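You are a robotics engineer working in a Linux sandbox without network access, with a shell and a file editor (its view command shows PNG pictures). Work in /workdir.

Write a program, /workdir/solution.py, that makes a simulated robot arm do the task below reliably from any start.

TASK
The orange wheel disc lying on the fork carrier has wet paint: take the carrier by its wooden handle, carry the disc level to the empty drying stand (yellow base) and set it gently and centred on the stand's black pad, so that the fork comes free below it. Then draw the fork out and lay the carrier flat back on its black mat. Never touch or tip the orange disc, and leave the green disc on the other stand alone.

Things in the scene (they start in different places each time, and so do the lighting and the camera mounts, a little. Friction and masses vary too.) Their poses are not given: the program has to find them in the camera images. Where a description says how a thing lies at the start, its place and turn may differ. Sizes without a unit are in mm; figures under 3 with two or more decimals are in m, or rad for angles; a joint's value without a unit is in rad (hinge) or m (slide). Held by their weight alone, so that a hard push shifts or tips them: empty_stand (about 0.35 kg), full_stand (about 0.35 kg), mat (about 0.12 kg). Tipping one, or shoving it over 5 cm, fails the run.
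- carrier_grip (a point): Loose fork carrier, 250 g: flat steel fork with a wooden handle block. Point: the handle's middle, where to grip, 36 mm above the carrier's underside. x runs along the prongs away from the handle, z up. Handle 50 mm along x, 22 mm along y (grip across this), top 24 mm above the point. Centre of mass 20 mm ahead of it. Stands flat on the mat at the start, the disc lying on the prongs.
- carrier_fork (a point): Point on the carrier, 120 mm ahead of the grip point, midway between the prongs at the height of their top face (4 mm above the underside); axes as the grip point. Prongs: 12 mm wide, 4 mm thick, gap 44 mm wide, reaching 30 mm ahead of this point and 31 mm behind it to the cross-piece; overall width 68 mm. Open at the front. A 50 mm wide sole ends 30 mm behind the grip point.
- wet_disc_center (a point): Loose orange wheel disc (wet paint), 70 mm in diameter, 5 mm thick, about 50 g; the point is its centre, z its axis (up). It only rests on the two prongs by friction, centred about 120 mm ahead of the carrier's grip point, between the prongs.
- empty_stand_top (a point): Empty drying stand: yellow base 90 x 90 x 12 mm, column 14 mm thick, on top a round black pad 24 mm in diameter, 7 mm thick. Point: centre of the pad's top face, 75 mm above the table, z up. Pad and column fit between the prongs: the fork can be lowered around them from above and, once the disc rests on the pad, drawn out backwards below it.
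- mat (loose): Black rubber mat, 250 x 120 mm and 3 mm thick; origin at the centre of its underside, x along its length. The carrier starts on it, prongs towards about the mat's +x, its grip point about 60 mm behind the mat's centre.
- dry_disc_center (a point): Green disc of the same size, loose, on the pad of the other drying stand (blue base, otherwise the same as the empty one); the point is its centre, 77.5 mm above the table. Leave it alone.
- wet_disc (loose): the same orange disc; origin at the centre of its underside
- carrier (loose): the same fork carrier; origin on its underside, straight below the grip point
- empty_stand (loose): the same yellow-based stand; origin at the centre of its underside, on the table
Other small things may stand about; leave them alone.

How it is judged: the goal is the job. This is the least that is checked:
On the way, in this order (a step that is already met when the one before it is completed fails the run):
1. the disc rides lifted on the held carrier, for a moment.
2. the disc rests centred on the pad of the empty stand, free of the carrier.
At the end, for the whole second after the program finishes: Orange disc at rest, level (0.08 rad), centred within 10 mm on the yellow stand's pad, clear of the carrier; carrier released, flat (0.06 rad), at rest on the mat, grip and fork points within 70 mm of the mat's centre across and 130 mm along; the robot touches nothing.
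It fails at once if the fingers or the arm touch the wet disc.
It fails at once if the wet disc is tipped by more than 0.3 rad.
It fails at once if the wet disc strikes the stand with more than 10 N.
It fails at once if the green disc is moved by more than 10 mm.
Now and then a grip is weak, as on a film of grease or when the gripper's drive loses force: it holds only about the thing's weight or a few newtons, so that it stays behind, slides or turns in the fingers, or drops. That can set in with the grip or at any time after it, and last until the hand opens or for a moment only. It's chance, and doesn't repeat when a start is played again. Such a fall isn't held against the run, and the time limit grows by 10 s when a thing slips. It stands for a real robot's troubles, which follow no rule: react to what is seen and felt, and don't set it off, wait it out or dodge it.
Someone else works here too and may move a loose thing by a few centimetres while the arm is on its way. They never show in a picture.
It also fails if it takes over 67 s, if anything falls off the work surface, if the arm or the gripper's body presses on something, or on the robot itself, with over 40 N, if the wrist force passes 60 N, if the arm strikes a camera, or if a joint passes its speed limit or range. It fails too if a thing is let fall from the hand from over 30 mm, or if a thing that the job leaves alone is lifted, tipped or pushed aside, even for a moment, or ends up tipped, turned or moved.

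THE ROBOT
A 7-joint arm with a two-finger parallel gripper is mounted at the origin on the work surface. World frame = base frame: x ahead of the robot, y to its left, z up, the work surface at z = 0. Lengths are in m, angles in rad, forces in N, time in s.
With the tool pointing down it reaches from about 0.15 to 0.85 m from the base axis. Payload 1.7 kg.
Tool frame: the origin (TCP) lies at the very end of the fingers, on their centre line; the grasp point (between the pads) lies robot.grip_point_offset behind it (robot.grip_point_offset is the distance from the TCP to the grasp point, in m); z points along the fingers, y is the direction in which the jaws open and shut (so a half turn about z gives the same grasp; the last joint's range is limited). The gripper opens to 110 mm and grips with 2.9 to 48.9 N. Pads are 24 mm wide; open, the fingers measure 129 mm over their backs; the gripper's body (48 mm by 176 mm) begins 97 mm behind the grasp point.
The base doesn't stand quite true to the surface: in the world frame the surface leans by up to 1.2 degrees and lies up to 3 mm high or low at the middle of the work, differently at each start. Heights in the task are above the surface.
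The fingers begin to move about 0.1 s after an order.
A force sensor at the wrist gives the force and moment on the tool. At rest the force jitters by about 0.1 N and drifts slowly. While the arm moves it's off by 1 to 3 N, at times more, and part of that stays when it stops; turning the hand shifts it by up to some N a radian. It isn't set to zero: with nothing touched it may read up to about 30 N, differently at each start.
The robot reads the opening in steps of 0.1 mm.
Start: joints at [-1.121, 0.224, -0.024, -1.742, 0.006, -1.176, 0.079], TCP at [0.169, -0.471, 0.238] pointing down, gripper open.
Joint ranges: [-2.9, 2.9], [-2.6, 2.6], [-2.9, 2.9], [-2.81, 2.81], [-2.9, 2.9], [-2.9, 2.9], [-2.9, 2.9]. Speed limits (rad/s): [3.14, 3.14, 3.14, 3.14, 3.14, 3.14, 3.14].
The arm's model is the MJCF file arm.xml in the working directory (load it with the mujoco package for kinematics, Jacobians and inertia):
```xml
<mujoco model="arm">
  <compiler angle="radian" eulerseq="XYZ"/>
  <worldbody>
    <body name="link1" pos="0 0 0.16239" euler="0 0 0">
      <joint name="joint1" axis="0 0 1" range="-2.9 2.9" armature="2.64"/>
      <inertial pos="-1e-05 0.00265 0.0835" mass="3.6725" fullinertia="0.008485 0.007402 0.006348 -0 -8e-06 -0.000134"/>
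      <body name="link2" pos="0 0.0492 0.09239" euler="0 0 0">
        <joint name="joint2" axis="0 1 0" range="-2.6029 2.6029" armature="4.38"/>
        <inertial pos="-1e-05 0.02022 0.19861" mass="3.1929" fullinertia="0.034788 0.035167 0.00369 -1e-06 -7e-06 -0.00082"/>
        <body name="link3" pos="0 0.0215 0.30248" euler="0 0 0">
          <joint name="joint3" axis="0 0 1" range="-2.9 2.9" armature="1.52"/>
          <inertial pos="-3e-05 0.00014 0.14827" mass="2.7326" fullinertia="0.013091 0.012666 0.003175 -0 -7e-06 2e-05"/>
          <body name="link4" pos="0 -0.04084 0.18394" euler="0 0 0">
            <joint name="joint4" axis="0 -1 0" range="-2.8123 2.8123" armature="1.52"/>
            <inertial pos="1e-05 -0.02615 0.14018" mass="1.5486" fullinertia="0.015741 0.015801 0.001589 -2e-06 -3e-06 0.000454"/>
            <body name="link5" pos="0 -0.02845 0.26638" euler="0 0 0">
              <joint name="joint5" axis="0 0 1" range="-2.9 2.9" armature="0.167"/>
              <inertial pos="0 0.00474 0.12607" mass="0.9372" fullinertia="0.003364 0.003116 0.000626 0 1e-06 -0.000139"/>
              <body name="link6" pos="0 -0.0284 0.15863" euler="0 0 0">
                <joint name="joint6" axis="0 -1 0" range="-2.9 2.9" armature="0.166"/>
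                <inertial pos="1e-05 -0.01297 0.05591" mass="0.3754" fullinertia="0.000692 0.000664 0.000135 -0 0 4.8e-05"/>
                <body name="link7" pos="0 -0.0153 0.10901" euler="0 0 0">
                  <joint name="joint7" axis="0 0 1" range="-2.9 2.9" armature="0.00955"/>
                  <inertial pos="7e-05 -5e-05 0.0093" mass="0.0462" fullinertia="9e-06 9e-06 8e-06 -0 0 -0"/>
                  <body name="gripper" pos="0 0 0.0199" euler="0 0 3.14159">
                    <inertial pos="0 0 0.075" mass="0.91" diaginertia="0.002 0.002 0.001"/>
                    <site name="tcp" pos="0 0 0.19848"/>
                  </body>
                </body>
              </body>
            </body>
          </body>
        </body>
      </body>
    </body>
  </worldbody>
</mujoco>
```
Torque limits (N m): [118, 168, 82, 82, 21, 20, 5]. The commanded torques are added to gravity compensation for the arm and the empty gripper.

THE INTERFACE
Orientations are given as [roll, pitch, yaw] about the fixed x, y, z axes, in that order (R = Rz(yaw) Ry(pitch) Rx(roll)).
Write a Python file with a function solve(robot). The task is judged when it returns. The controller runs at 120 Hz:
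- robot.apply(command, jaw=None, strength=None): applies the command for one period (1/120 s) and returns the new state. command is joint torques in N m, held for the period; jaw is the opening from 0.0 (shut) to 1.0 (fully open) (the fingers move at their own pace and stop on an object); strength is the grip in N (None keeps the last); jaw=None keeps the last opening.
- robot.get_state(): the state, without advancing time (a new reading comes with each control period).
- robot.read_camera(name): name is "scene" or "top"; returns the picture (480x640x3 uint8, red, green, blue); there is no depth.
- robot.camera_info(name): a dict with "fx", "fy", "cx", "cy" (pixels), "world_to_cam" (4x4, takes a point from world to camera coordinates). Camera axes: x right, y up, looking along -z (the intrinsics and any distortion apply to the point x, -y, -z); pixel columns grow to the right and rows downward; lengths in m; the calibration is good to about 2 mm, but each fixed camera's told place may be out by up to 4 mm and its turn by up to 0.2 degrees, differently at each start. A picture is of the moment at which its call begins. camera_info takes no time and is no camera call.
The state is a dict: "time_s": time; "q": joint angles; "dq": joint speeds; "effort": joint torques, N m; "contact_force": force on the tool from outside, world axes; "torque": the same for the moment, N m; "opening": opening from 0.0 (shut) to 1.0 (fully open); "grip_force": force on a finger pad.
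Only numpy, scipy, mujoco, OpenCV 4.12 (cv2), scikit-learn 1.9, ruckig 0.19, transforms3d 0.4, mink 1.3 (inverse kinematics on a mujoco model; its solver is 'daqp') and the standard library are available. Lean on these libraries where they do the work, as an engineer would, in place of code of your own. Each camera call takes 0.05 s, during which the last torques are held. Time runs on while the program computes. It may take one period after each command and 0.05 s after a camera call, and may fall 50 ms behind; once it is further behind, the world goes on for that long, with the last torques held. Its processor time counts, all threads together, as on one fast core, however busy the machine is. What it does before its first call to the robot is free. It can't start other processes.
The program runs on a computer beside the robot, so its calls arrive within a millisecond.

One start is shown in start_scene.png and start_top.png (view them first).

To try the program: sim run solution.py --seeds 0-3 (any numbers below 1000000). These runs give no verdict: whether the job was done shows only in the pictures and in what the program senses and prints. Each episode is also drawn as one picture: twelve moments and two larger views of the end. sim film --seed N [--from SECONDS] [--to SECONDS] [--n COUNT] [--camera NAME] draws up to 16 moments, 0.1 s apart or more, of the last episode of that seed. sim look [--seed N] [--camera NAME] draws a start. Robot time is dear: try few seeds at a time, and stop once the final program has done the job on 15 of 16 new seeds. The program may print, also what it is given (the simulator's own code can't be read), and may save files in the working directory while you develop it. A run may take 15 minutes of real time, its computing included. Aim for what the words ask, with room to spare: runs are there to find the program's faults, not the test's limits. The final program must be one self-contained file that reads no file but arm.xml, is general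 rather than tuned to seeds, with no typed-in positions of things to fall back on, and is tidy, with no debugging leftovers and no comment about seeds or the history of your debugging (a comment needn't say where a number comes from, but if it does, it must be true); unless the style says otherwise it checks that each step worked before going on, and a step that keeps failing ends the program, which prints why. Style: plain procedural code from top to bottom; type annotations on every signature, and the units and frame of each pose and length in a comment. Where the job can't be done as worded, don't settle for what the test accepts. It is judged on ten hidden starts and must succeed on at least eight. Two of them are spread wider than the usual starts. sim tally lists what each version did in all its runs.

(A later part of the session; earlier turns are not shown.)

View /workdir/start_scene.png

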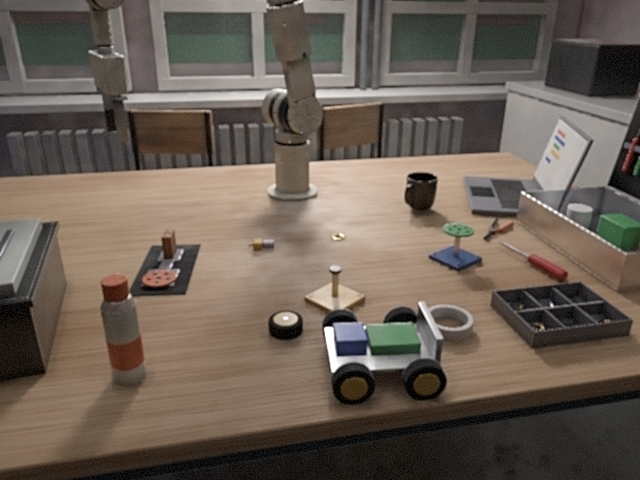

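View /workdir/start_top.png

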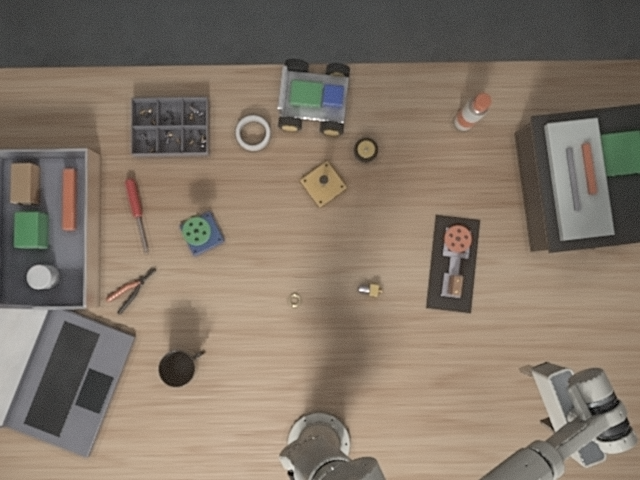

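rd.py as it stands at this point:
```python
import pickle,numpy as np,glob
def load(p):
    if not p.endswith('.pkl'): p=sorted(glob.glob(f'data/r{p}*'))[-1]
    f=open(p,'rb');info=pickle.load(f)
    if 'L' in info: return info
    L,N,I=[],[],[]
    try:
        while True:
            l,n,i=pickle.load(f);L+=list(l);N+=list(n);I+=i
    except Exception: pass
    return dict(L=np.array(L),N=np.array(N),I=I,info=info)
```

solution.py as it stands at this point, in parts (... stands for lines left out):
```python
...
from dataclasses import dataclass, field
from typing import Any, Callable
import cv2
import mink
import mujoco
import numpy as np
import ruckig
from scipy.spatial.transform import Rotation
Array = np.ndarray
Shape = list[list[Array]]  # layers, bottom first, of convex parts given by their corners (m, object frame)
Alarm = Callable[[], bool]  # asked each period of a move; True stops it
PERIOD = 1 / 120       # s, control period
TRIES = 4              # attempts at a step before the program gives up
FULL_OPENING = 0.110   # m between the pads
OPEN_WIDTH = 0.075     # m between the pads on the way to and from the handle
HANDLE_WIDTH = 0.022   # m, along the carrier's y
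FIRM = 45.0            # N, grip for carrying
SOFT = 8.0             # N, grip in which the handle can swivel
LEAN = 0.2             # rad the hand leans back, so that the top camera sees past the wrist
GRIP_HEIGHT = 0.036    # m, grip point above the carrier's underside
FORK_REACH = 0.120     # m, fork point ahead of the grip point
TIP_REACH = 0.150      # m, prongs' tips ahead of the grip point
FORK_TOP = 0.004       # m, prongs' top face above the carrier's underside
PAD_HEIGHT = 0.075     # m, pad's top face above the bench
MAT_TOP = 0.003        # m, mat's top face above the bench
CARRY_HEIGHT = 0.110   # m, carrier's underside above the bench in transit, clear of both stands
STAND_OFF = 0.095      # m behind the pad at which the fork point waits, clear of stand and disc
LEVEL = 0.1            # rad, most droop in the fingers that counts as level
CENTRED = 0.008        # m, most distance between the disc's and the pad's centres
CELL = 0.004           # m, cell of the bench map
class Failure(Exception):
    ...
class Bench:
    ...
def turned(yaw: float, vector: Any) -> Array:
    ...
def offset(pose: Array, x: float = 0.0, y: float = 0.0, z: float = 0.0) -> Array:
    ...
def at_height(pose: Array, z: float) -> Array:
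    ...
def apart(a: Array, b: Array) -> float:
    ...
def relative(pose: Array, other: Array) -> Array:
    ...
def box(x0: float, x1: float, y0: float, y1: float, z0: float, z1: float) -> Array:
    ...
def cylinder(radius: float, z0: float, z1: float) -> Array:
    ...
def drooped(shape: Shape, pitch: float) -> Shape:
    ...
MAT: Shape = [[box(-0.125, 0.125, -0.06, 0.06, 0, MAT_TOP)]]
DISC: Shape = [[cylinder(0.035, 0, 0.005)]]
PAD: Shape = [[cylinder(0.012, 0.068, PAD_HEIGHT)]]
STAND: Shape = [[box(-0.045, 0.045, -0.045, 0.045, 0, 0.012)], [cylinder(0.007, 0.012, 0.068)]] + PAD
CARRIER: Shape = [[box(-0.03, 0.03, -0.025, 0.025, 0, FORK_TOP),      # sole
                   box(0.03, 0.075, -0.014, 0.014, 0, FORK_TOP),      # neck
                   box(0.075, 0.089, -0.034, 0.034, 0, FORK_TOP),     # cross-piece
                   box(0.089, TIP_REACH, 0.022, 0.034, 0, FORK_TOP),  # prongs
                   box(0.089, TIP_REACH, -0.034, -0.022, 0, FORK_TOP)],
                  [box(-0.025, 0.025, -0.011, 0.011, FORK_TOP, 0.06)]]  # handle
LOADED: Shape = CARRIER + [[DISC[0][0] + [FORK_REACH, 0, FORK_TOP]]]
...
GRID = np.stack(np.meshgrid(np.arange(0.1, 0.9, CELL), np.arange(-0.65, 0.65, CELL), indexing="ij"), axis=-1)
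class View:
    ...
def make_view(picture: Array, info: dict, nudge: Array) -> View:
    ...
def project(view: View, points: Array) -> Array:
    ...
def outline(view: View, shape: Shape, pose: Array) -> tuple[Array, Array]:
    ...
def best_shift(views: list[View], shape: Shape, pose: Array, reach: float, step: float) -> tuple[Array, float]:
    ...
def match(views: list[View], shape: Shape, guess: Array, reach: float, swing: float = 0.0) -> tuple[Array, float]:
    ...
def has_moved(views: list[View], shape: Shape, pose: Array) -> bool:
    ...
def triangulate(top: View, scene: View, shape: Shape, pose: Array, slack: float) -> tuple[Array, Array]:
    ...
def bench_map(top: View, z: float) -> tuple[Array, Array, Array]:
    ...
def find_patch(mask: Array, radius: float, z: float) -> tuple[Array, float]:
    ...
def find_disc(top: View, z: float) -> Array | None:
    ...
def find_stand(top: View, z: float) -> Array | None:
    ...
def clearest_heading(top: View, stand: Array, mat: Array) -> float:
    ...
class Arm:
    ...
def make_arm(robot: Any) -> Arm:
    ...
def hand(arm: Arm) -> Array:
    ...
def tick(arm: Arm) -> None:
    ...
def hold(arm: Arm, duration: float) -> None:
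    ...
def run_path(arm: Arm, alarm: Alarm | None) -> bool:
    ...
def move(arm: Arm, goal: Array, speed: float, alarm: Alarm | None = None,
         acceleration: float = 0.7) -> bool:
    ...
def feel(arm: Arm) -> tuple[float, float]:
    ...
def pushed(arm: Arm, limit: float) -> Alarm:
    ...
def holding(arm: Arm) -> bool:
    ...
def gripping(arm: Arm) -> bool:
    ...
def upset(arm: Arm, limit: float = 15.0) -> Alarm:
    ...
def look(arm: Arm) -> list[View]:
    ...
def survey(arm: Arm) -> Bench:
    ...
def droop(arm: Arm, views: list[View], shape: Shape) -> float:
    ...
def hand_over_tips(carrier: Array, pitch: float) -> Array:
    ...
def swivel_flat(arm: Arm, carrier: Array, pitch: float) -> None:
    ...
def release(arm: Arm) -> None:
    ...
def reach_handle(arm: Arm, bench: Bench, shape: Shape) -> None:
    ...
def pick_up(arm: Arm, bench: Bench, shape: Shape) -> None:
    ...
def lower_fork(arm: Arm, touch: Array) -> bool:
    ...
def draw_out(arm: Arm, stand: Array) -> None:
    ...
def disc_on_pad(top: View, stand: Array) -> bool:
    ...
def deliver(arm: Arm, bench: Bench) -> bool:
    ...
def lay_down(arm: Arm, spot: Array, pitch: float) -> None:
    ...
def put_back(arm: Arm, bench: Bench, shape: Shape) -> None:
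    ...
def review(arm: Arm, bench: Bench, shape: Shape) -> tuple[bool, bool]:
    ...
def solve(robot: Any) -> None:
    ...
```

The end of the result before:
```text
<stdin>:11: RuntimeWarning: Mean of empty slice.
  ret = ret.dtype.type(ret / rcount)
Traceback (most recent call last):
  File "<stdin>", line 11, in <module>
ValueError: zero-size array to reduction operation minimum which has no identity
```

```bash
cd /workdir; cat > t3.py <<'E'
import rd,numpy as np,sys
np.set_printoptions(precision=3,suppress=True,linewidth=200)
for k in sys.argv[1:]:
    D=rd.load(k);L,N=D['L'],D['N'];t=L[:,0];yaw=np.interp(t,N[:,0],N[:,4]);z=np.interp(t,N[:,0],N[:,3]);x=np.interp(t,N[:,0],N[:,1])+np.interp(t,N[:,0],N[:,2])
    My=-L[:,18]*np.sin(yaw)+L[:,19]*np.cos(yaw)
    f=My.copy()
    for i in range(1,len(f)): f[i]=f[i-1]+.35*(My[i]-f[i-1])
    J=L[L[:,-1]>=0]; 
    for g in np.where((np.abs(L[1:,-1]-.05/.11)<1e-6))[0]:
        free=My[g:g+15].mean();i=g+np.argmax(z[g:]>z[g]+.005);j=i+np.argmax((np.abs(x[i:]-x[i])>.002)|(z[i:]<z[i]-.002))
        e=i+np.argmax(z[i:]>z[g]+.014)
        print(k,round(t[g],1),'5-14mm mean/min/max',np.array([(f[i:e]-free).mean(),(f[i:e]-free).min(),(f[i:e]-free).max()]),'whole rise min',(f[i:j]-free).min().round(3),'h',(z[i:j].max()-z[g]).round(3))
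E
python t3.py 20806 09263 81851 64918 33875 49707 32885 59755 02357 09595
```

```text
20806 4.3 5-14mm mean/min/max [0.214 0.2   0.23 ] whole rise min 0.144 h 0.117
09263 4.9 5-14mm mean/min/max [0.207 0.188 0.219] whole rise min 0.18 h 0.099
81851 4.4 5-14mm mean/min/max [0.274 0.249 0.292] whole rise min 0.169 h 0.109
64918 5.0 5-14mm mean/min/max [0.21  0.193 0.222] whole rise min 0.161 h 0.101
33875 4.2 5-14mm mean/min/max [0.012 0.005 0.02 ] whole rise min -0.022 h 0.07
33875 8.0 5-14mm mean/min/max [0.228 0.214 0.245] whole rise min 0.18 h 0.105
49707 4.1 5-14mm mean/min/max [0.233 0.21  0.257] whole rise min 0.144 h 0.11
32885 5.2 5-14mm mean/min/max [0.086 0.071 0.097] whole rise min -0.016 h 0.074
32885 11.3 5-14mm mean/min/max [0.257 0.24  0.283] whole rise min 0.141 h 0.11
59755 5.8 5-14mm mean/min/max [0.246 0.235 0.253] whole rise min 0.071 h 0.109
02357 5.6 5-14mm mean/min/max [0.227 0.208 0.258] whole rise min 0.133 h 0.102
09595 5.1 5-14mm mean/min/max [0.222 0.211 0.24 ] whole rise min 0.155 h 0.107
```

```bash
cd /workdir; sed -i 's/np.abs(x\[i:\]-x\[i\])>.002/np.abs(x[i:]-x[i])>.00002/' t3.py; python t3.py 20806 09263 81851 64918 33875 49707 32885 59755 02357 09595
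```

```text
20806 4.3 5-14mm mean/min/max [0.214 0.2   0.23 ] whole rise min 0.18 h 0.117
09263 4.9 5-14mm mean/min/max [0.207 0.188 0.219] whole rise min 0.18 h 0.099
81851 4.4 5-14mm mean/min/max [0.274 0.249 0.292] whole rise min 0.229 h 0.109
64918 5.0 5-14mm mean/min/max [0.21  0.193 0.222] whole rise min 0.175 h 0.101
33875 4.2 5-14mm mean/min/max [0.012 0.005 0.02 ] whole rise min -0.022 h 0.07
33875 8.0 5-14mm mean/min/max [0.228 0.214 0.245] whole rise min 0.196 h 0.105
49707 4.1 5-14mm mean/min/max [0.233 0.21  0.257] whole rise min 0.194 h 0.11
32885 5.2 5-14mm mean/min/max [0.086 0.071 0.097] whole rise min -0.016 h 0.074
32885 11.3 5-14mm mean/min/max [0.257 0.24  0.283] whole rise min 0.216 h 0.11
59755 5.8 5-14mm mean/min/max [0.246 0.235 0.253] whole rise min 0.071 h 0.109
02357 5.6 5-14mm mean/min/max [0.227 0.208 0.258] whole rise min 0.187 h 0.102
09595 5.1 5-14mm mean/min/max [0.222 0.211 0.24 ] whole rise min 0.184 h 0.107
```

```bash
cd /workdir; sim tally; sed -n '/^# -* arm/,$p' solution.py
```

```text
version 1, probe.py: 2 runs, on seeds 0-1; peak wrist force 0 N, highest fall 0 mm, largest shift of a thing to be left alone 0 mm
version 2, dev.py: 3 runs, on seeds 0-2; peak wrist force 67 N, highest fall 0 mm, largest shift of a thing to be left alone 0 mm
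version 3, dev.py: 6 runs, on seeds 2-7; peak wrist force 11 N, highest fall 0 mm, largest shift of a thing to be left alone 0 mm
version 4, dev.py: 4 runs, on seeds 8-11; peak wrist force 11 N, highest fall 1 mm, largest shift of a thing to be left alone 0 mm
The program as it stands hasn't run.
# ---------------------------------------------------------------- arm

@dataclass
class Arm:
    robot: Any
    data: mujoco.MjData          # the arm as measured
    plan: mink.Configuration     # the arm as commanded
    tasks: list[mink.Task]       # the TCP's pose, and a posture for the spare joint
    path: ruckig.InputParameter  # commanded hand pose and lean, with their rates
    state: dict                  # the latest reading
    joint_speed: Array = field(default_factory=lambda: np.zeros(7))  # rad/s, commanded
    integral: Array = field(default_factory=lambda: np.zeros(7))     # N m, against friction and load
    steady: Array = field(default_factory=lambda: np.zeros(7))       # N m, smoothed command
    nudge: Array = field(default_factory=lambda: np.zeros(3))        # m, world, scene camera's correction
    width: float = OPEN_WIDTH                                        # m, commanded between the pads
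    strength: float = FIRM                                           # N, commanded grip


def make_arm(robot: Any) -> Arm:
    """Load the arm's model and start the plan from where the arm stands."""
    model = mujoco.MjModel.from_xml_path("arm.xml")
    model.opt.gravity[:] = 0
    state = robot.get_state()
    plan = mink.Configuration(model, state["q"])
    posture = mink.PostureTask(model, cost=[0, 0, 0.02, 0, 0, 0, 0])
    posture.set_target(state["q"])
    tcp = plan.get_transform_frame_to_world("tcp", "site").as_matrix()
    path = ruckig.InputParameter(5)
    path.current_position = [*(tcp[:3, 3] - robot.grip_point_offset * tcp[:3, 2]), np.arctan2(tcp[1, 0], tcp[0, 0]), 0]
    path.synchronization = ruckig.Synchronization.Phase
    return Arm(robot, mujoco.MjData(model), plan, [mink.FrameTask("tcp", "site", 1.0, 1.0), posture], path, state)


def hand(arm: Arm) -> Array:
    """The hand's commanded pose."""
    return np.array(arm.path.current_position[:4])


def tick(arm: Arm) -> None:
    """Track the commanded hand pose for one period: inverse kinematics, then computed torque."""
    *place, yaw, lean = arm.path.current_position
    rotation = Rotation.from_euler("xyz", [np.pi, -lean, yaw]).as_matrix()
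    tcp = place + arm.robot.grip_point_offset * rotation[:, 2]  # m, world
    arm.tasks[0].set_target(mink.SE3.from_rotation_and_translation(mink.SO3.from_matrix(rotation), tcp))
    state = arm.robot.get_state()
    error = arm.plan.q - state["q"]
    speed = mink.solve_ik(arm.plan, arm.tasks, PERIOD, "daqp", damping=1e-6)
    arm.plan.integrate_inplace(speed, PERIOD)
    acceleration = np.clip((speed - arm.joint_speed) / PERIOD, -8, 8)
    arm.data.qpos[:], arm.data.qvel[:] = state["q"], (speed + arm.joint_speed) / 2
    arm.joint_speed = speed

    mujoco.mj_forward(arm.plan.model, arm.data)
    inertia = np.zeros((7, 7))
    mujoco.mj_fullM(arm.plan.model, arm.data, inertia)
    gain = inertia + np.diag([0, 0, 0, 0, 0.05, 0.05, 0.01])  # the light wrist joints need more against friction
    spring, damper = 800 * gain @ error, 40 * gain @ (arm.data.qvel - state["dq"])
    limit = np.array([8, 8, 8, 8, 3, 3, 1])
    arm.integral = np.clip(arm.integral + 5 * PERIOD * spring, -limit, limit)
    torque = inertia @ acceleration + arm.data.qfrc_bias + spring + damper + arm.integral
    arm.steady += 0.15 * (torque - arm.steady)
    arm.state = arm.robot.apply(torque, arm.width / FULL_OPENING, arm.strength)
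    arm.robot.note(np.r_[tcp, yaw, arm.data.site_xpos[0], error])  #DBG


def hold(arm: Arm, duration: float) -> None:
    """Keep the hand still for a duration (s)."""
    for _ in range(round(duration / PERIOD)):
        tick(arm)


def run_path(arm: Arm, alarm: Alarm | None) -> bool:
    """Follow the path to its end; False as soon as the alarm is raised."""
    generator, out = ruckig.Ruckig(5, PERIOD), ruckig.OutputParameter(5)
    while True:
        result = generator.update(arm.path, out)
        out.pass_to_input(arm.path)
        tick(arm)
        if alarm is not None and alarm():
            return False
        if result != ruckig.Result.Working:
            return True


def move(arm: Arm, goal: Array, speed: float, alarm: Alarm | None = None,
         acceleration: float = 0.7) -> bool:
    """Move the hand straight to a pose, within speed (m/s) and acceleration (m/s^2); brake and return False on alarm."""
    scale = np.array([1, 1, 1, 2.5, 2.5])  # rad of turn allowed for each m of travel
    path = arm.path
    path.control_interface = ruckig.ControlInterface.Position
    path.target_position = [*goal, LEAN]
    path.max_velocity, path.max_acceleration, path.max_jerk = speed * scale, acceleration * scale, 8 * scale
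    if run_path(arm, alarm):
        return True
    path.control_interface = ruckig.ControlInterface.Velocity
    path.max_acceleration, path.max_jerk = 1.5 * scale, 60 * scale
    run_path(arm, None)
    return False


def feel(arm: Arm) -> tuple[float, float]:
    """Mean upward force (N) and prongs-down moment (N m) on the resting hand, with the sensor's offset."""
    readings = []
    for _ in range(15):
        tick(arm)
        readings.append([arm.state["contact_force"][2], turned(-hand(arm)[3], arm.state["torque"])[1]])
    force, moment = np.mean(readings, axis=0)
    return float(force), float(moment)


def pushed(arm: Arm, limit: float) -> Alarm:
    """An alarm for the force on the hand changing by more than limit (N) from what it is now."""
    start = arm.state["contact_force"].copy()
    return lambda: bool(np.linalg.norm(arm.state["contact_force"] - start) > limit)


def holding(arm: Arm) -> bool:
    """Whether the pads are a handle's width apart."""
    return abs(arm.state["opening"] * FULL_OPENING - HANDLE_WIDTH) < 0.004


def gripping(arm: Arm) -> bool:
    """Whether the pads press on the handle with most of the force asked for."""
    return holding(arm) and arm.state["grip_force"] > 0.6 * FIRM


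def upset(arm: Arm, limit: float = 15.0) -> Alarm:
    """An alarm for the grip changing from what it is now, or for a push of more than limit (N)."""
    grip, push = (holding(arm), gripping(arm)), pushed(arm, limit)
    return lambda: (holding(arm), gripping(arm)) != grip or push()


def look(arm: Arm) -> list[View]:
    """Let the arm settle, then take the top and the scene camera's views."""
    hold(arm, 0.12)
    arm.robot.apply(arm.steady)
    return [make_view(arm.robot.read_camera(name), arm.robot.camera_info(name), nudge)
            for name, nudge in (("top", np.zeros(3)), ("scene", arm.nudge))]


# ---------------------------------------------------------------- steps

def survey(arm: Arm) -> Bench:
    """Find the carrier, the mat and the yellow stand, and bring the two cameras into agreement."""
    for _ in range(TRIES):
        top, scene = look(arm)
        disc, stand = find_disc(top, MAT_TOP + FORK_TOP), find_stand(top, 0.0)
        if disc is None or stand is None:
            continue
        around = [offset(np.append(disc[:3], yaw), -FORK_REACH, 0, -FORK_TOP) for yaw in np.arange(-np.pi, np.pi, 0.07)]
        carrier, _ = max((best_shift([top], LOADED, pose, 0, CELL) for pose in around), key=lambda fit: fit[1])
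        carrier, carrier_score = match([top], LOADED, carrier, 0.008, 0.1)
        mat, mat_score = match([top], MAT, offset(carrier, 0.06, 0, -MAT_TOP), 0.032, 0.24)
        if min(carrier_score, mat_score) < 0.3:
            continue
        mat, arm.nudge = triangulate(top, scene, MAT, mat, 0.015)
        top, scene = look(arm)
        stand, gap = triangulate(top, scene, STAND, stand, 0.003)
        arm.nudge = arm.nudge + gap / 2
        carrier, _ = match([top], LOADED, at_height(carrier, mat[2] + MAT_TOP), 0.004, 0.02)
        print("  survey", carrier, mat, stand, arm.nudge, gap, "turn", round(clearest_heading(top, stand, mat) - np.arctan2(stand[1], stand[0]), 2))  #DBG
        return Bench(carrier, mat, stand, clearest_heading(top, stand, mat))
    raise Failure("the carrier with its disc, the mat and the yellow stand are not all in sight")


def droop(arm: Arm, views: list[View], shape: Shape) -> float:
    """How far (rad) the carrier is seen to hang prongs down in the hand."""
    held = offset(hand(arm), z=-GRIP_HEIGHT)
    pitches = np.arange(-0.12, 1.3, 0.03)
    scores = [best_shift(views, drooped(shape, pitch), held, 0.009, 0.003)[1] for pitch in pitches]
    print(f"  {arm.state['time_s']:.2f} droop", pitches[np.argmax(scores)].round(2), np.max(scores).round(2), np.max(scores[:8]).round(2), np.max(scores[10:]).round(2))  #DBG
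    return float(pitches[np.argmax(scores)])


def hand_over_tips(carrier: Array, pitch: float) -> Array:
    """The hand's pose at which a carrier drooping by pitch (rad) has its tips where they are in this pose."""
    x, _, z = Rotation.from_euler("y", pitch).apply([TIP_REACH, 0, -GRIP_HEIGHT])  # m, tips from the grip point
    return offset(carrier, TIP_REACH - x, 0, -z)


def swivel_flat(arm: Arm, carrier: Array, pitch: float) -> None:
    """With the tips resting, ease the grip and bring the handle down about them from pitch (rad) to this pose."""
    arm.strength = SOFT
    hold(arm, 0.2)
    push = pushed(arm, 12.0)
    for angle in np.append(np.arange(pitch - 0.12, 0.04, -0.12), 0):
        if not move(arm, hand_over_tips(carrier, angle), 0.03, push):
            return


def release(arm: Arm) -> None:
    """Open the fingers and raise them clear of the handle."""
    arm.width, arm.strength = OPEN_WIDTH, FIRM
    hold(arm, 0.5)
    if arm.state["opening"] * FULL_OPENING < HANDLE_WIDTH + 0.02:
        raise Failure("the fingers do not open")
    move(arm, offset(hand(arm), z=0.07), 0.2)


def reach_handle(arm: Arm, bench: Bench, shape: Shape) -> None:
    """Bring the open fingers round the handle, following the carrier if someone moves it."""
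    for _ in range(TRIES):
        above = offset(bench.carrier, z=GRIP_HEIGHT + 0.07)
        if apart(hand(arm), above) > 0.1:
            move(arm, offset(above, z=0.05), 0.35, acceleration=1.0)
        move(arm, above, 0.2, acceleration=1.0)
        if not has_moved(look(arm), shape, bench.carrier):
            down = move(arm, offset(bench.carrier, z=GRIP_HEIGHT), 0.05, pushed(arm, 7.0))
            if down and not has_moved(look(arm), shape, bench.carrier):
                return
            move(arm, above, 0.15)
        print("The handle is not where it was: finding it again.")
        views = look(arm)
        bench.carrier, _ = match(views, shape, match(views, shape, bench.carrier, 0.06, 0.06)[0], 0.024, 0.4)
    raise Failure("the fingers cannot be brought round the handle")


def pick_up(arm: Arm, bench: Bench, shape: Shape) -> None:
    """Grip the handle and lift the carrier until it is seen to hang free and level."""
    for _ in range(TRIES):
        reach_handle(arm, bench, shape)
        for width in np.linspace(0.05, 0.012, 70):  # m; closing slowly does not jolt the disc
            arm.width = width
            tick(arm)
        arm.width = 0.0
        hold(arm, 0.25)
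        print(f"  {arm.state['time_s']:.2f} grip", round(arm.state["opening"] * 110, 1), round(arm.state["grip_force"], 1))  #DBG
        if gripping(arm):
            lifted = move(arm, offset(bench.carrier, z=GRIP_HEIGHT + 0.022), 0.06, upset(arm))
            if lifted and droop(arm, look(arm), shape) < LEVEL and gripping(arm):
                return
            swivel_flat(arm, bench.carrier, 0.0)
        print("The grip does not hold: gripping again.")
        release(arm)
    raise Failure("the grip keeps slipping")


def lower_fork(arm: Arm, touch: Array) -> bool:
    """Lower the fork past the hand pose at which the disc should meet the pad, until it is felt to be free."""
    _, laden = feel(arm)
    for depth in (0.007, 0.015, 0.023):  # m below that pose
        if not move(arm, offset(touch, z=-depth), 0.025, upset(arm, 4.0)):
            return False
        relief = laden - feel(arm)[1]  # N m; the disc's weight makes 0.06 to 0.09
        print("  relief", depth, round(relief, 3))  #DBG
        if relief > 0.03:
            return relief < 0.25 and move(arm, offset(hand(arm), z=-0.011), 0.025, upset(arm, 4.0))
    return False


def draw_out(arm: Arm, stand: Array) -> None:
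    """If the fork is at the stand, draw it straight back until it is clear of the pad and the disc."""
    ahead, aside, _ = relative(hand(arm), stand)  # m
    clear = FORK_REACH + STAND_OFF
    if abs(aside) < 0.08 and 0 < ahead < clear:
        for _ in range(TRIES):
            if move(arm, offset(hand(arm), x=relative(hand(arm), stand)[0] - clear), 0.1, pushed(arm, 8.0)):
                return
        raise Failure("the fork is caught on the stand")


def disc_on_pad(top: View, stand: Array) -> bool:
    """Whether the disc is seen centred on the pad."""
    disc = find_disc(top, stand[2] + PAD_HEIGHT)
    print("  disc off pad", None if disc is None else (disc - stand)[:2])  #DBG
    return disc is not None and apart(disc, stand) < CENTRED


def deliver(arm: Arm, bench: Bench) -> bool:
    """Carry the disc to the stand, set it on the pad and draw the fork out; False if the carrier slips first."""
    carry = GRIP_HEIGHT + CARRY_HEIGHT  # m, hand above the bench
    suspect = None                      # the stand's pose when it last seemed to have been moved
    for _ in range(2 * TRIES):
        waiting = offset(np.append(bench.stand[:3], bench.heading), -FORK_REACH - STAND_OFF, 0, carry)
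        alarm = upset(arm)
        arrived = move(arm, at_height(hand(arm), waiting[2]), 0.25, alarm) and move(arm, waiting, 0.35, alarm)
        top, scene = views = look(arm)
        if not gripping(arm) or droop(arm, views, LOADED) > LEVEL:
            return False
        stand = find_stand(top, bench.stand[2]) if arrived else None
        if stand is None:
            continue
        shift, bench.stand = apart(stand, bench.stand), stand
        if shift > 0.015:
            continue

        # Disc and pad are measured in the same picture, so that the camera's error cancels.
        disc, score = match([top], DISC, offset(hand(arm), FORK_REACH, 0, FORK_TOP - GRIP_HEIGHT), 0.02)
        print(f"  {arm.state['time_s']:.2f} disc", relative(hand(arm), disc), round(score, 2))  #DBG
        if score < 0.25:
            return False
        touch = hand(arm) + np.append(stand[:3] + [0, 0, PAD_HEIGHT] - disc[:3], 0)
        if not move(arm, offset(touch, z=0.025), 0.2, upset(arm)):
            continue
        if (suspect is None or apart(suspect, stand) > 0.003) and has_moved(look(arm), STAND, stand):
            print("The stand is not where it was: finding it again.")
            suspect = stand
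            continue
        if lower_fork(arm, touch):
            draw_out(arm, stand)
            return disc_on_pad(look(arm)[0], stand)
        if not gripping(arm) or droop(arm, look(arm), CARRIER) > LEVEL:
            return False
        print("The fork did not come free below the disc: lifting it and aiming again.")
        move(arm, offset(touch, z=0.01), 0.025, upset(arm))
    raise Failure("the disc cannot be set on the pad")


def lay_down(arm: Arm, spot: Array, pitch: float) -> None:
    """Lower the carrier, drooping by pitch (rad), until it is felt to rest, and lay it flat in this pose."""
    rest = hand_over_tips(spot, pitch)
    move(arm, offset(rest, z=0.025), 0.15, pushed(arm, 8.0))
    free, _ = feel(arm)
    for _ in range(TRIES):
        bottom = move(arm, offset(rest, z=-0.012), 0.01, lambda: arm.state["contact_force"][2] > free + 3.0)
        if bottom or feel(arm)[0] > free + 2.0:
            break
    print("  down", hand(arm) - rest)  #DBG
    if pitch > LEVEL:
        swivel_flat(arm, spot, pitch)


def put_back(arm: Arm, bench: Bench, shape: Shape) -> None:
    """Take the carrier to the mat and lay it there; if it drops on the way, note where."""
    draw_out(arm, bench.stand)
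    spot = None  # the carrier's pose on the mat, once the hand is above it
    for _ in range(2 * TRIES):
        views = look(arm)
        if not holding(arm):
            print("The carrier has dropped.")
            break
        pitch = droop(arm, views, shape)
        pitch = pitch if pitch > LEVEL else 0.0
        if spot is not None:
            if not has_moved(views, MAT, bench.mat):
                lay_down(arm, spot, pitch)
                break
            bench.mat, _ = match(views, MAT, bench.mat, 0.06, 0.18)
        spot = offset(bench.mat, -FORK_REACH / 2, 0, MAT_TOP)
        above = offset(hand_over_tips(spot, pitch), z=CARRY_HEIGHT + max(bench.stand[2] - spot[2], 0))
        alarm = upset(arm)
        if not (move(arm, at_height(hand(arm), above[2]), 0.25, alarm) and move(arm, above, 0.35, alarm)):
            spot = None
    else:
        raise Failure("the carrier cannot be brought to the mat")
    bench.carrier = at_height(hand(arm), bench.mat[2] + MAT_TOP)
    release(arm)


def review(arm: Arm, bench: Bench, shape: Shape) -> tuple[bool, bool]:
    """With the arm out of the way, find the carrier again; returns whether the disc is placed and it is on the mat."""
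    top, scene = look(arm)
    bench.mat, _ = match([top], MAT, bench.mat, 0.052, 0.12)
    carrier, score = match([top], shape, bench.carrier, 0.08, 1.0)
    print(f"  {arm.state['time_s']:.2f} review", relative(bench.mat, carrier), round(carrier[3] - bench.mat[3], 2), round(score, 2))  #DBG
    if score < 0.28:
        raise Failure("the carrier is not seen standing where it was let go")
    bench.carrier, _ = triangulate(top, scene, shape, carrier, 0.003)
    ends = np.abs([relative(bench.mat, offset(bench.carrier, x))[:2] for x in (0, FORK_REACH)])  # m, mat's frame
    on_mat = bool(np.all(ends < [0.095, 0.028]))
    if disc_on_pad(top, bench.stand):
        return True, on_mat
    disc = find_disc(top, bench.carrier[2] + FORK_TOP)
    if disc is None or apart(disc, offset(bench.carrier, FORK_REACH)) > 0.018:
        raise Failure("the disc is neither centred on the pad nor on the fork, and it must not be touched")
    return False, on_mat


def solve(robot: Any) -> None:
    """Do the job, going round again from wherever a slip has left things."""
    np.set_printoptions(precision=4, suppress=True, linewidth=200)  #DBG
    cv2.setNumThreads(1)
    arm = make_arm(robot)
    home = hand(arm)
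    try:
        bench = survey(arm)
        placed = False
        for _ in range(TRIES):
            pick_up(arm, bench, CARRIER if placed else LOADED)
            placed = placed or deliver(arm, bench)
            shape = CARRIER if placed else LOADED
            put_back(arm, bench, shape)
            move(arm, at_height(hand(arm), home[2]), 0.35)
            move(arm, home, 0.35)
            placed, on_mat = review(arm, bench, shape)
            if placed and on_mat:
                print("Done: the disc is on the pad and the carrier is back on its mat.")
                return
            print("The job is not finished: taking the carrier again.")
        raise Failure("the carrier keeps slipping")
    except Failure as why:
        print(f"Stopped: {why}.")
```

```bash
cd /workdir; python - <<'E'
s=open('solution.py').read()
def rep(a,b):
    global s
    assert s.count(a)==1,a
    s=s.replace(a,b)
def between(a,b,new):
    global s
    i=s.index(a);j=s.index(b,i) if b else len(s)
    s=s[:i]+new+s[j:]
rep('''GRIP_HEIGHT = 0.036 ''','''MOST_LEAN = 0.4        # rad the hand may lean back to level a carrier that has turned in the fingers
GRIP_HEIGHT = 0.036 ''')
rep('''    width: float = OPEN_WIDTH ''','''    held_at: Array = field(default_factory=lambda: np.zeros(4))      # hand pose when it last held the handle
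    moment: float = 0.0                                              # N m, smoothed, prongs down, with sensor offset
    lean: float = LEAN                                               # rad, commanded
    width: float = OPEN_WIDTH ''')
rep('''    arm.robot.note(''','''    arm.moment += 0.35 * (turned(-yaw, arm.state["torque"])[1] - arm.moment)
    if holding(arm):
        arm.held_at = hand(arm)
    arm.robot.note(''')
rep("path.target_position = [*goal, LEAN]","path.target_position = [*goal, arm.lean]")
rep('''readings.append([arm.state["contact_force"][2], turned(-hand(arm)[3], arm.state["torque"])[1]])''','''readings.append([arm.state["contact_force"][2], arm.moment])''')
i=s.index('def holding');j=s.index('def upset');blk=s[i:j];s=s[:i]+s[j:]
rep('def tick(',blk+'def tick(')
rep('''def move(arm: Arm, goal: Array, speed: float, alarm: Alarm | None = None,
         acceleration: float = 0.7) -> bool:
    """Move the hand straight to a pose, within speed (m/s) and acceleration (m/s^2); brake and return False on alarm."""''','''def move(arm: Arm, goal: Array, speed: float, alarm: Alarm | None = None, acceleration: float = 0.7) -> bool:
    """Move the hand straight to a pose within speed (m/s) and acceleration (m/s^2); on alarm, brake: False."""''')
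between('def droop(arm','def hand_over_tips','''def droop(arm: Arm, views: list[View], shape: Shape) -> float:
    """How far (rad) the carrier is seen to hang prongs down in the hand; 0 unless that is clearly seen."""
    held = offset(hand(arm), z=-GRIP_HEIGHT)
    pitches = np.arange(-0.12, 1.3, 0.03)
    scores = np.array([best_shift(views, drooped(shape, pitch), held, 0.009, 0.003)[1] for pitch in pitches])
    level = scores[pitches < 0.04].max()
    print(f"  {arm.state['time_s']:.2f} droop", pitches[np.argmax(scores)].round(2), scores.max().round(2), (scores.max() / level).round(3))  #DBG
    return float(pitches[scores.argmax()]) if scores.max() > 1.05 * level else 0.0


''')
between('def swivel_flat',None,'''def lay_down(arm: Arm, support: float, pitch: float) -> None:
    """Lower the carrier, drooping by pitch (rad), onto the surface at height support (m, world) and lay it flat."""
    spot = at_height(offset(hand(arm), x=-hand_over_tips(np.zeros(4), pitch)[0]), support)
    rest = hand_over_tips(spot, pitch)
    if hand(arm)[2] > rest[2] + 0.025:
        move(arm, offset(rest, z=0.025), 0.15, pushed(arm, 8.0))
    free, _ = feel(arm)
    for _ in range(TRIES):
        bottom = move(arm, offset(rest, z=-0.012), 0.01, lambda: arm.state["contact_force"][2] > free + 3.0)
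        if bottom or feel(arm)[0] > free + 2.0:
            break
    print("  down", hand(arm)[2] - rest[2], pitch)  #DBG
    if hand(arm)[2] > support + GRIP_HEIGHT + 0.003:
        # The tips rest first: ease the grip and bring the handle down in an arc about them.
        arm.strength = SOFT
        hold(arm, 0.2)
        push = pushed(arm, 8.0)
        for angle in np.append(np.arange(pitch - 0.12, 0.04, -0.12), 0):
            if not move(arm, hand_over_tips(spot, angle), 0.04 if angle else 0.015, push):
                break
        print("  swivelled", hand(arm)[2] - support - GRIP_HEIGHT)  #DBG


def release(arm: Arm) -> None:
    """Open the fingers and raise them clear of the handle."""
    arm.width = OPEN_WIDTH
    hold(arm, 0.5)
    if arm.state["opening"] * FULL_OPENING < HANDLE_WIDTH + 0.02:
        raise Failure("the fingers do not open")
    arm.strength, arm.lean = FIRM, LEAN
    move(arm, offset(hand(arm), z=0.07), 0.2)


def refind_carrier(arm: Arm, bench: Bench, shape: Shape) -> None:
    """Find the carrier again within a few centimetres of where it lay."""
    views = look(arm)
    rough, _ = match(views, shape, bench.carrier, 0.06, 0.06)
    bench.carrier, _ = match(views, shape, rough, 0.024, 0.4)


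def reach_handle(arm: Arm, bench: Bench, shape: Shape) -> None:
    """Bring the open fingers round the handle, following the carrier if someone moves it."""
    for _ in range(TRIES):
        above = offset(bench.carrier, z=GRIP_HEIGHT + 0.07)
        if apart(hand(arm), above) > 0.1:
            move(arm, offset(above, z=0.05), 0.35, acceleration=1.0)
        move(arm, above, 0.2, acceleration=1.0)
        if not has_moved(look(arm), shape, bench.carrier):
            down = move(arm, offset(bench.carrier, z=GRIP_HEIGHT), 0.05, pushed(arm, 7.0))
            if down and not has_moved(look(arm), shape, bench.carrier):
                return
            move(arm, above, 0.15)
        print("The handle is not where it was: finding it again.")
        refind_carrier(arm, bench, shape)
    raise Failure("the fingers cannot be brought round the handle")


def lift(arm: Arm, carrier: Array, shape: Shape, unladen: float) -> bool:
    """Lift the carrier from this pose and check that it hangs level; with the disc, go on up to carrying height.

    unladen is the moment (N m) on the empty hand.
    """
    grip_changed = upset(arm)

    def slipping() -> bool:
        # Carrier and disc make over 0.2 N m at the leaning wrist, and under 0.1 N m when they swivel.
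        airborne = shape is LOADED and hand(arm)[2] > carrier[2] + GRIP_HEIGHT + 0.005
        return grip_changed() or (airborne and arm.moment - unladen < 0.125)

    if not move(arm, offset(carrier, z=GRIP_HEIGHT + 0.022), 0.06, slipping):
        return False
    if droop(arm, look(arm), shape) > LEVEL or not gripping(arm):
        return False
    print("  lift moment", round(arm.moment - unladen, 3))  #DBG
    return shape is not LOADED or move(arm, offset(carrier, z=GRIP_HEIGHT + CARRY_HEIGHT), 0.25, slipping)


def pick_up(arm: Arm, bench: Bench, shape: Shape) -> None:
    """Grip the handle and lift the carrier; if it slips, put it down and grip it afresh."""
    for _ in range(TRIES):
        reach_handle(arm, bench, shape)
        hold(arm, 0.1)
        _, unladen = feel(arm)
        for width in np.linspace(0.05, 0.012, 70):  # m; closing slowly does not jolt the disc
            arm.width = width
            tick(arm)
        arm.width = 0.0
        hold(arm, 0.25)
        print(f"  {arm.state['time_s']:.2f} grip", round(arm.state["opening"] * 110, 1), round(arm.state["grip_force"], 1))  #DBG
        if gripping(arm):
            if lift(arm, bench.carrier, shape, unladen):
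                return
            if holding(arm):
                lay_down(arm, bench.carrier[2], droop(arm, look(arm), shape))
        print("The grip does not hold: gripping again.")
        release(arm)
        refind_carrier(arm, bench, shape)
    raise Failure("the grip keeps slipping")


def lower_fork(arm: Arm, touch: Array) -> bool:
    """Lower the fork past the hand pose at which the disc should meet the pad, until it is felt to be free."""
    hold(arm, 0.1)
    _, laden = feel(arm)
    for depth in (0.007, 0.015, 0.023):  # m below that pose
        if not move(arm, offset(touch, z=-depth), 0.025, upset(arm, 5.0)):
            return False
        relief = laden - feel(arm)[1]  # N m; the disc's weight makes about 0.08, a caught prong far more
        print("  relief", depth, round(relief, 3))  #DBG
        if relief > 0.03:
            return relief < 0.25 and move(arm, offset(hand(arm), z=-0.011), 0.025, upset(arm, 5.0))
    return False


def draw_out(arm: Arm, stand: Array) -> None:
    """If the fork is at the stand, draw it straight back until it is clear of the pad and the disc."""
    ahead, aside, _ = relative(hand(arm), stand)  # m, hand's frame
    if abs(aside) > 0.08 or not 0 < ahead < FORK_REACH + STAND_OFF:
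        return
    clear = offset(hand(arm), x=ahead - FORK_REACH - STAND_OFF)
    if not any(move(arm, clear, 0.1, pushed(arm, 8.0)) for _ in range(2)):
        raise Failure("the fork is caught on the stand")


def disc_on_pad(top: View, stand: Array) -> bool:
    """Whether the disc is seen centred on the pad."""
    disc = find_disc(top, stand[2] + PAD_HEIGHT)
    print("  disc off pad", None if disc is None else (disc - stand)[:2])  #DBG
    return disc is not None and apart(disc, stand) < CENTRED


def deliver(arm: Arm, bench: Bench) -> bool:
    """Carry the disc to the stand, set it on the pad and draw the fork out; False if a slip prevents it."""
    suspect = None  # the stand's pose when it last seemed to have been moved
    for _ in range(2 * TRIES):
        if not gripping(arm):
            return False
        waiting = offset(np.append(bench.stand[:3], bench.heading), x=-FORK_REACH - STAND_OFF)
        arrived = travel(arm, bench, waiting, 0.0)
        top, _ = views = look(arm)
        pitch = droop(arm, views, LOADED)
        if pitch > 0 and gripping(arm) and arm.lean < MOST_LEAN:
            print("The carrier has turned in the fingers: levelling it.")
            arm.lean = min(arm.lean + pitch, MOST_LEAN)
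            move(arm, hand(arm), 0.15)
            continue
        if pitch > LEVEL:
            return False
        stand = find_stand(top, bench.stand[2]) if arrived else None
        if stand is None:
            continue
        shift, bench.stand = apart(stand, bench.stand), stand
        if shift > 0.03:
            continue

        # Disc and pad are measured in the same picture, so that the camera's error cancels.
        disc, score = match([top], DISC, offset(hand(arm), FORK_REACH, 0, FORK_TOP - GRIP_HEIGHT), 0.02)
        print(f"  {arm.state['time_s']:.2f} disc", relative(hand(arm), disc), round(score, 2))  #DBG
        if score < 0.25:
            return False
        touch = hand(arm) + np.append(stand[:3] + [0, 0, PAD_HEIGHT] - disc[:3], 0)
        if not move(arm, offset(touch, z=0.025), 0.2, upset(arm)):
            continue
        if (suspect is None or apart(suspect, stand) > 0.003) and has_moved(look(arm), STAND, stand):
            print("The stand is not where it was: finding it again.")
            suspect = stand
            continue

        if not lower_fork(arm, touch) and gripping(arm) and droop(arm, look(arm), CARRIER) < LEVEL:
            print("The fork did not come free below the disc: lifting it and aiming again.")
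            move(arm, offset(touch, z=0.025), 0.025, upset(arm))
            continue
        draw_out(arm, stand)
        if disc_on_pad(look(arm)[0], stand):
            return True
    raise Failure("the disc cannot be set on the pad")


def put_back(arm: Arm, bench: Bench, shape: Shape) -> None:
    """Take the carrier to the mat, lay it there and let go; if it drops on the way, note where."""
    draw_out(arm, bench.stand)
    arrived = False
    for _ in range(2 * TRIES):
        views = look(arm)
        if not holding(arm):
            print("The carrier has dropped.")
            break
        pitch = droop(arm, views, shape)
        if arrived and has_moved(views, MAT, bench.mat):
            print("The mat is not where it was: following it.")
            bench.mat, _ = match(views, MAT, bench.mat, 0.06, 0.18)
        elif arrived:
            lay_down(arm, bench.mat[2] + MAT_TOP, pitch)
            break
        arrived = travel(arm, bench, offset(bench.mat, x=-FORK_REACH / 2), pitch)
    else:
        raise Failure("the carrier cannot be brought to the mat")
    release(arm)
    bench.carrier = at_height(arm.held_at, bench.mat[2] + MAT_TOP)


def review(arm: Arm, bench: Bench) -> tuple[bool, bool]:
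    """With the arm out of the way: whether the disc is on the pad, and whether the carrier is on the mat."""
    top, scene = look(arm)
    placed = disc_on_pad(top, bench.stand)
    shape = CARRIER if placed else LOADED
    bench.mat, _ = match([top], MAT, bench.mat, 0.052, 0.12)
    carrier, score = match([top], shape, bench.carrier, 0.08, 1.0)
    bench.carrier, _ = triangulate(top, scene, shape, carrier, 0.003)
    print(f"  {arm.state['time_s']:.2f} review", relative(bench.mat, bench.carrier), round(carrier[3] - bench.mat[3], 2), round(score, 2))  #DBG
    if not placed:
        disc = find_disc(top, bench.carrier[2] + FORK_TOP)
        if disc is None or apart(disc, offset(bench.carrier, FORK_REACH)) > 0.018:
            raise Failure("the disc is neither centred on the pad nor on the fork, and it must not be touched")
    if score < 0.26:
        raise Failure("the carrier is not seen standing near where it left the hand")
    if apart(bench.carrier, bench.stand) < 0.085:
        raise Failure("the carrier's handle lies too near the stand to be gripped")
    ends = np.abs([relative(bench.mat, offset(bench.carrier, x))[:2] for x in (0, FORK_REACH)])  # m, mat's frame
    return placed, bool(np.all(ends < [0.095, 0.028]))


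def solve(robot: Any) -> None:
    """Do the job, going round again from wherever a slip has left things."""
    np.set_printoptions(precision=4, suppress=True, linewidth=200)  #DBG
    cv2.setNumThreads(1)
    arm = make_arm(robot)
    home = hand(arm)
    try:
        bench = survey(arm)
        placed = False
        for _ in range(TRIES):
            pick_up(arm, bench, CARRIER if placed else LOADED)
            placed = placed or deliver(arm, bench)
            put_back(arm, bench, CARRIER if placed else LOADED)
            move(arm, at_height(hand(arm), home[2]), 0.35)
            move(arm, home, 0.35)
            placed, on_mat = review(arm, bench)
            if placed and on_mat:
                print("Done: the disc is on the pad and the carrier is back on its mat.")
                return
            print("The job is not finished: taking the carrier again.")
        raise Failure("the carrier keeps slipping")
    except Failure as why:
        print(f"Stopped: {why}.")
''')
rep('def lay_down(','''def travel(arm: Arm, bench: Bench, spot: Array, pitch: float) -> bool:
    """Take the carrier, drooping by pitch (rad), up and across to above this pose; False if stopped by an alarm."""
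    goal = hand_over_tips(at_height(spot, max(bench.mat[2], bench.stand[2]) + CARRY_HEIGHT), pitch)
    alarm = upset(arm)
    return move(arm, at_height(hand(arm), goal[2]), 0.25, alarm) and move(arm, goal, 0.35, alarm)


def lay_down(''')
open('solution.py','w').write(s)
E
cat > mk.sh <<'E'
# usage: mk.sh out.py  [python defining INJECT on stdin]
cat solution.py wrap.py - > $1
E
# test-only faults, made by the wrapper lowering the commanded grip
cat > inj_base.py <<'E'
import mujoco as _mj
_m=_mj.MjModel.from_xml_path('arm.xml');_d=_mj.MjData(_m);_S={}
_dl,_pb,_do=deliver,put_back,draw_out
def deliver(a,b): _S.setdefault('deliver',a.state['time_s']); return _dl(a,b)
def put_back(a,b,c): _S.setdefault('back',a.state['time_s']); return _pb(a,b,c)
def draw_out(a,b): _S.setdefault('draw',a.state['time_s']); return _do(a,b)
def fault(phase,delay,dur,kind):
    def f(s,jaw,strength):
        if phase not in _S or _S.get('over') or s.t<_S[phase]+delay: return jaw,strength
        _S.setdefault('t0',s.t)
        if s.t>_S['t0']+dur or (jaw or 0)>.5: _S['over']=1; return jaw,strength
        return (jaw,2.9) if kind=='weak' else (.26,strength)
    return f
E
(cat inj_base.py; echo "INJECT=fault('back',1.6,99,'weak')") | sh mk.sh a.py
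(cat inj_base.py; echo "INJECT=fault('deliver',0.7,0.075,'weak')") | sh mk.sh b.py
(cat inj_base.py; echo "INJECT=fault('draw',0.0,0.5,'drop')") | sh mk.sh c.py
for p in "a.py 12" "b.py 13" "c.py 14"; do set -- $p; sim run $1 --seeds $2 | grep -v 'patch\|scene score'; done
```

```text
seed 12: ran (32.51 s, 1.34 s of it while the program computed)
  peaks (forces smoothed over 0.04 s; joint_speed as a share of its limit): {'wrist_N': 6.32, 'joint_speed': 0.36}
  printed:
    log data/r45763_26415.pkl
      survey [ 0.5171  0.0921  0.0015 -0.2146] [ 0.5779  0.0817 -0.0015 -0.1486] [ 0.5016 -0.1721 -0.0031 -0.7   ] [0.0007 0.0021 0.0003] [-0.0002 -0.0015  0.0002] turn -0.4
      moved? [0.0013 0.0004 0.     0.    ] 0.482 1.0
      moved? [0.0013 0.0004 0.     0.    ] 0.479 1.0
      6.58 grip 21.8 44.5
      7.23 droop 0.0 0.47 1.0
      lift moment 0.213
      9.78 droop 0.0 0.32 1.0
      9.78 disc [ 0.1179  0.0004 -0.032 ] 0.43
      moved? [0.0009 0.0013 0.     0.    ] 0.31 1.004
      relief 0.007 0.081
      disc off pad [ 0.0013 -0.0004]
      14.68 droop 0.0 0.31 1.0
      16.44 droop 0.54 0.34 1.463
      18.39 droop 0.45 0.36 1.523
      moved? [ 0.0004 -0.0004  0.      0.    ] 0.471 1.003
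      down -0.012000000000000025 0.44999999999999996
      swivelled -6.938893903907228e-18
      disc off pad [ 0.0013 -0.0008]
      30.69 review [-0.0472  0.0037  0.002 ] -0.01 0.56
    Done: the disc is on the pad and the carrier is back on its mat.
seed 12 drawn, picture: /workdir/pics/film_16_12.png
1 run
seed 13: ran (65.62 s, 2.32 s of it while the program computed)
  peaks (forces smoothed over 0.04 s; joint_speed as a share of its limit): {'wrist_N': 3.91, 'joint_speed': 0.51}
  printed:
    log data/r24916_26454.pkl
      survey [ 0.4173 -0.2168  0.0028  0.0584] [ 0.4762 -0.215  -0.0002 -0.0146] [ 0.4493  0.3199  0.0031 -0.447 ] [0.0005 0.0013 0.0003] [0.0011 0.0029 0.0006] turn 0.0
      moved? [-0.0004  0.0009  0.      0.    ] 0.419 1.005
      moved? [-0.0008  0.0009  0.      0.    ] 0.415 1.005
      6.38 grip 21.7 44.9
      7.04 droop 0.0 0.41 1.0
      lift moment 0.202
      9.15 droop 0.15 0.34 1.229
    The carrier has turned in the fingers: levelling it.
      11.50 droop 0.03 0.38 1.0
      11.50 disc [ 0.1214 -0.002  -0.032 ] 0.27
      moved? [-0.0017 -0.0013  0.      0.    ] 0.347 1.001
      relief 0.007 -0.001
      relief 0.015 -0.003
      relief 0.023 -0.003
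      15.72 droop 0.03 0.36 1.0
    The fork did not come free below the disc: lifting it and aiming again.
      19.19 droop 0.03 0.38 1.0
      19.19 disc [ 0.1216 -0.0016 -0.032 ] 0.27
      moved? [-0.0013 -0.0017  0.      0.    ] 0.351 0.996
      relief 0.007 -0.005
      relief 0.015 -0.005
      relief 0.023 -0.004
      23.38 droop 0.03 0.36 1.0
    The fork did not come free below the disc: lifting it and aiming again.
      26.88 droop 0.03 0.38 1.0
      26.88 disc [ 0.1216 -0.0016 -0.032 ] 0.27
      moved? [-0.0017 -0.0013  0.      0.    ] 0.348 0.997
      relief 0.007 0.001
      relief 0.015 -0.0
      relief 0.023 0.001
      31.12 droop 0.03 0.36 1.0
    The fork did not come free below the disc: lifting it and aiming again.
      34.61 droop 0.03 0.38 1.0
      34.61 disc [ 0.1216 -0.0021 -0.032 ] 0.27
      moved? [-0.0013 -0.0017  0.      0.    ] 0.351 1.0
      relief 0.007 -0.003
      relief 0.015 -0.003
      relief 0.023 -0.003
      38.84 droop 0.03 0.36 1.0
    The fork did not come free below the disc: lifting it and aiming again.
      42.38 droop 0.03 0.38 1.0
      42.38 disc [ 0.1216 -0.0016 -0.032 ] 0.27
      moved? [-0.0017 -0.0017  0.      0.    ] 0.351 1.0
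      relief 0.007 -0.005
      relief 0.015 -0.007
      relief 0.023 -0.007
      46.63 droop 0.03 0.36 1.0
    The fork did not come free below the disc: lifting it and aiming again.
      50.13 droop 0.03 0.38 1.0
      50.13 disc [ 0.122  -0.0019 -0.032 ] 0.27
      moved? [-0.0017 -0.0013  0.      0.    ] 0.349 0.996
      relief 0.007 0.002
      relief 0.015 -0.001
      relief 0.023 0.004
      54.33 droop 0.03 0.36 1.0
    The fork did not come free below the disc: lifting it and aiming again.
      57.86 droop 0.03 0.38 1.0
      57.86 disc [ 0.1216 -0.0017 -0.032 ] 0.27
      moved? [-0.0017 -0.0013  0.      0.    ] 0.35 0.996
      relief 0.007 0.0
      relief 0.015 -0.002
      relief 0.023 -0.003
      62.09 droop 0.03 0.36 1.0
    The fork did not come free below the disc: lifting it and aiming again.
    Stopped: the disc cannot be set on the pad.
seed 13 drawn, picture: /workdir/pics/film_17_13.png
1 run
seed 14: ran (49.43 s, 1.91 s of it while the program computed)
  peaks (forces smoothed over 0.04 s; joint_speed as a share of its limit): {'wrist_N': 10.19, 'joint_speed': 0.45}
  printed:
    log data/r32373_26522.pkl
      survey [0.4101 0.3579 0.0003 0.2384] [ 0.4697  0.3701 -0.0027  0.2184] [ 0.6187 -0.222  -0.0001  0.3   ] [0.0003 0.001  0.0002] [ 0.      0.0004 -0.0001] turn 0.2
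      moved? [-0.0004  0.      0.      0.    ] 0.415 1.001
      moved? [-0.0009 -0.0004  0.      0.    ] 0.393 1.003
      7.30 grip 21.8 44.6
      7.96 droop 0.0 0.37 1.0
      lift moment 0.254
      11.37 droop 0.0 0.3 1.0
      11.37 disc [ 0.1236 -0.0004 -0.032 ] 0.39
      moved? [-0.0004 -0.0009  0.      0.    ] 0.3 1.012
      relief 0.007 0.096
      disc off pad [-0.0005 -0.0008]
    The carrier has dropped.
      disc off pad [-0.0005 -0.0008]
      20.56 review [-0.1031 -0.5469  0.02  ] -0.59 0.35
    The job is not finished: taking the carrier again.
      moved? [-0.0008  0.0004  0.      0.    ] 0.286 1.003
      moved? [0.     0.0004 0.     0.    ] 0.271 1.001
      26.14 grip 21.7 45.0
      26.80 droop 0.12 0.27 1.081
      27.12 droop 0.12 0.27 1.099
      down -0.01200000000000001 0.12
      swivelled 0.001360290212402776
    The grip does not hold: gripping again.
      moved? [0.0009 0.0004 0.     0.    ] 0.283 1.006
      moved? [0.     0.0004 0.     0.    ] 0.269 1.002
      34.57 grip 21.7 44.9
      35.23 droop 0.0 0.26 1.0
      lift moment 0.149
      36.44 droop 0.0 0.25 1.0
      39.50 droop -0.03 0.33 1.0
      moved? [-0.0004 -0.0004  0.      0.    ] 0.461 1.001
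      down 0.01505778727905302 0.0
      swivelled 0.012595135507378709
      disc off pad [-0.0001 -0.0009]
      47.57 review [-0.0592  0.0036  0.0045] 0.01 0.52
    Done: the disc is on the pad and the carrier is back on its mat.
seed 14 drawn, picture: /workdir/pics/film_18_14.png
1 run
```

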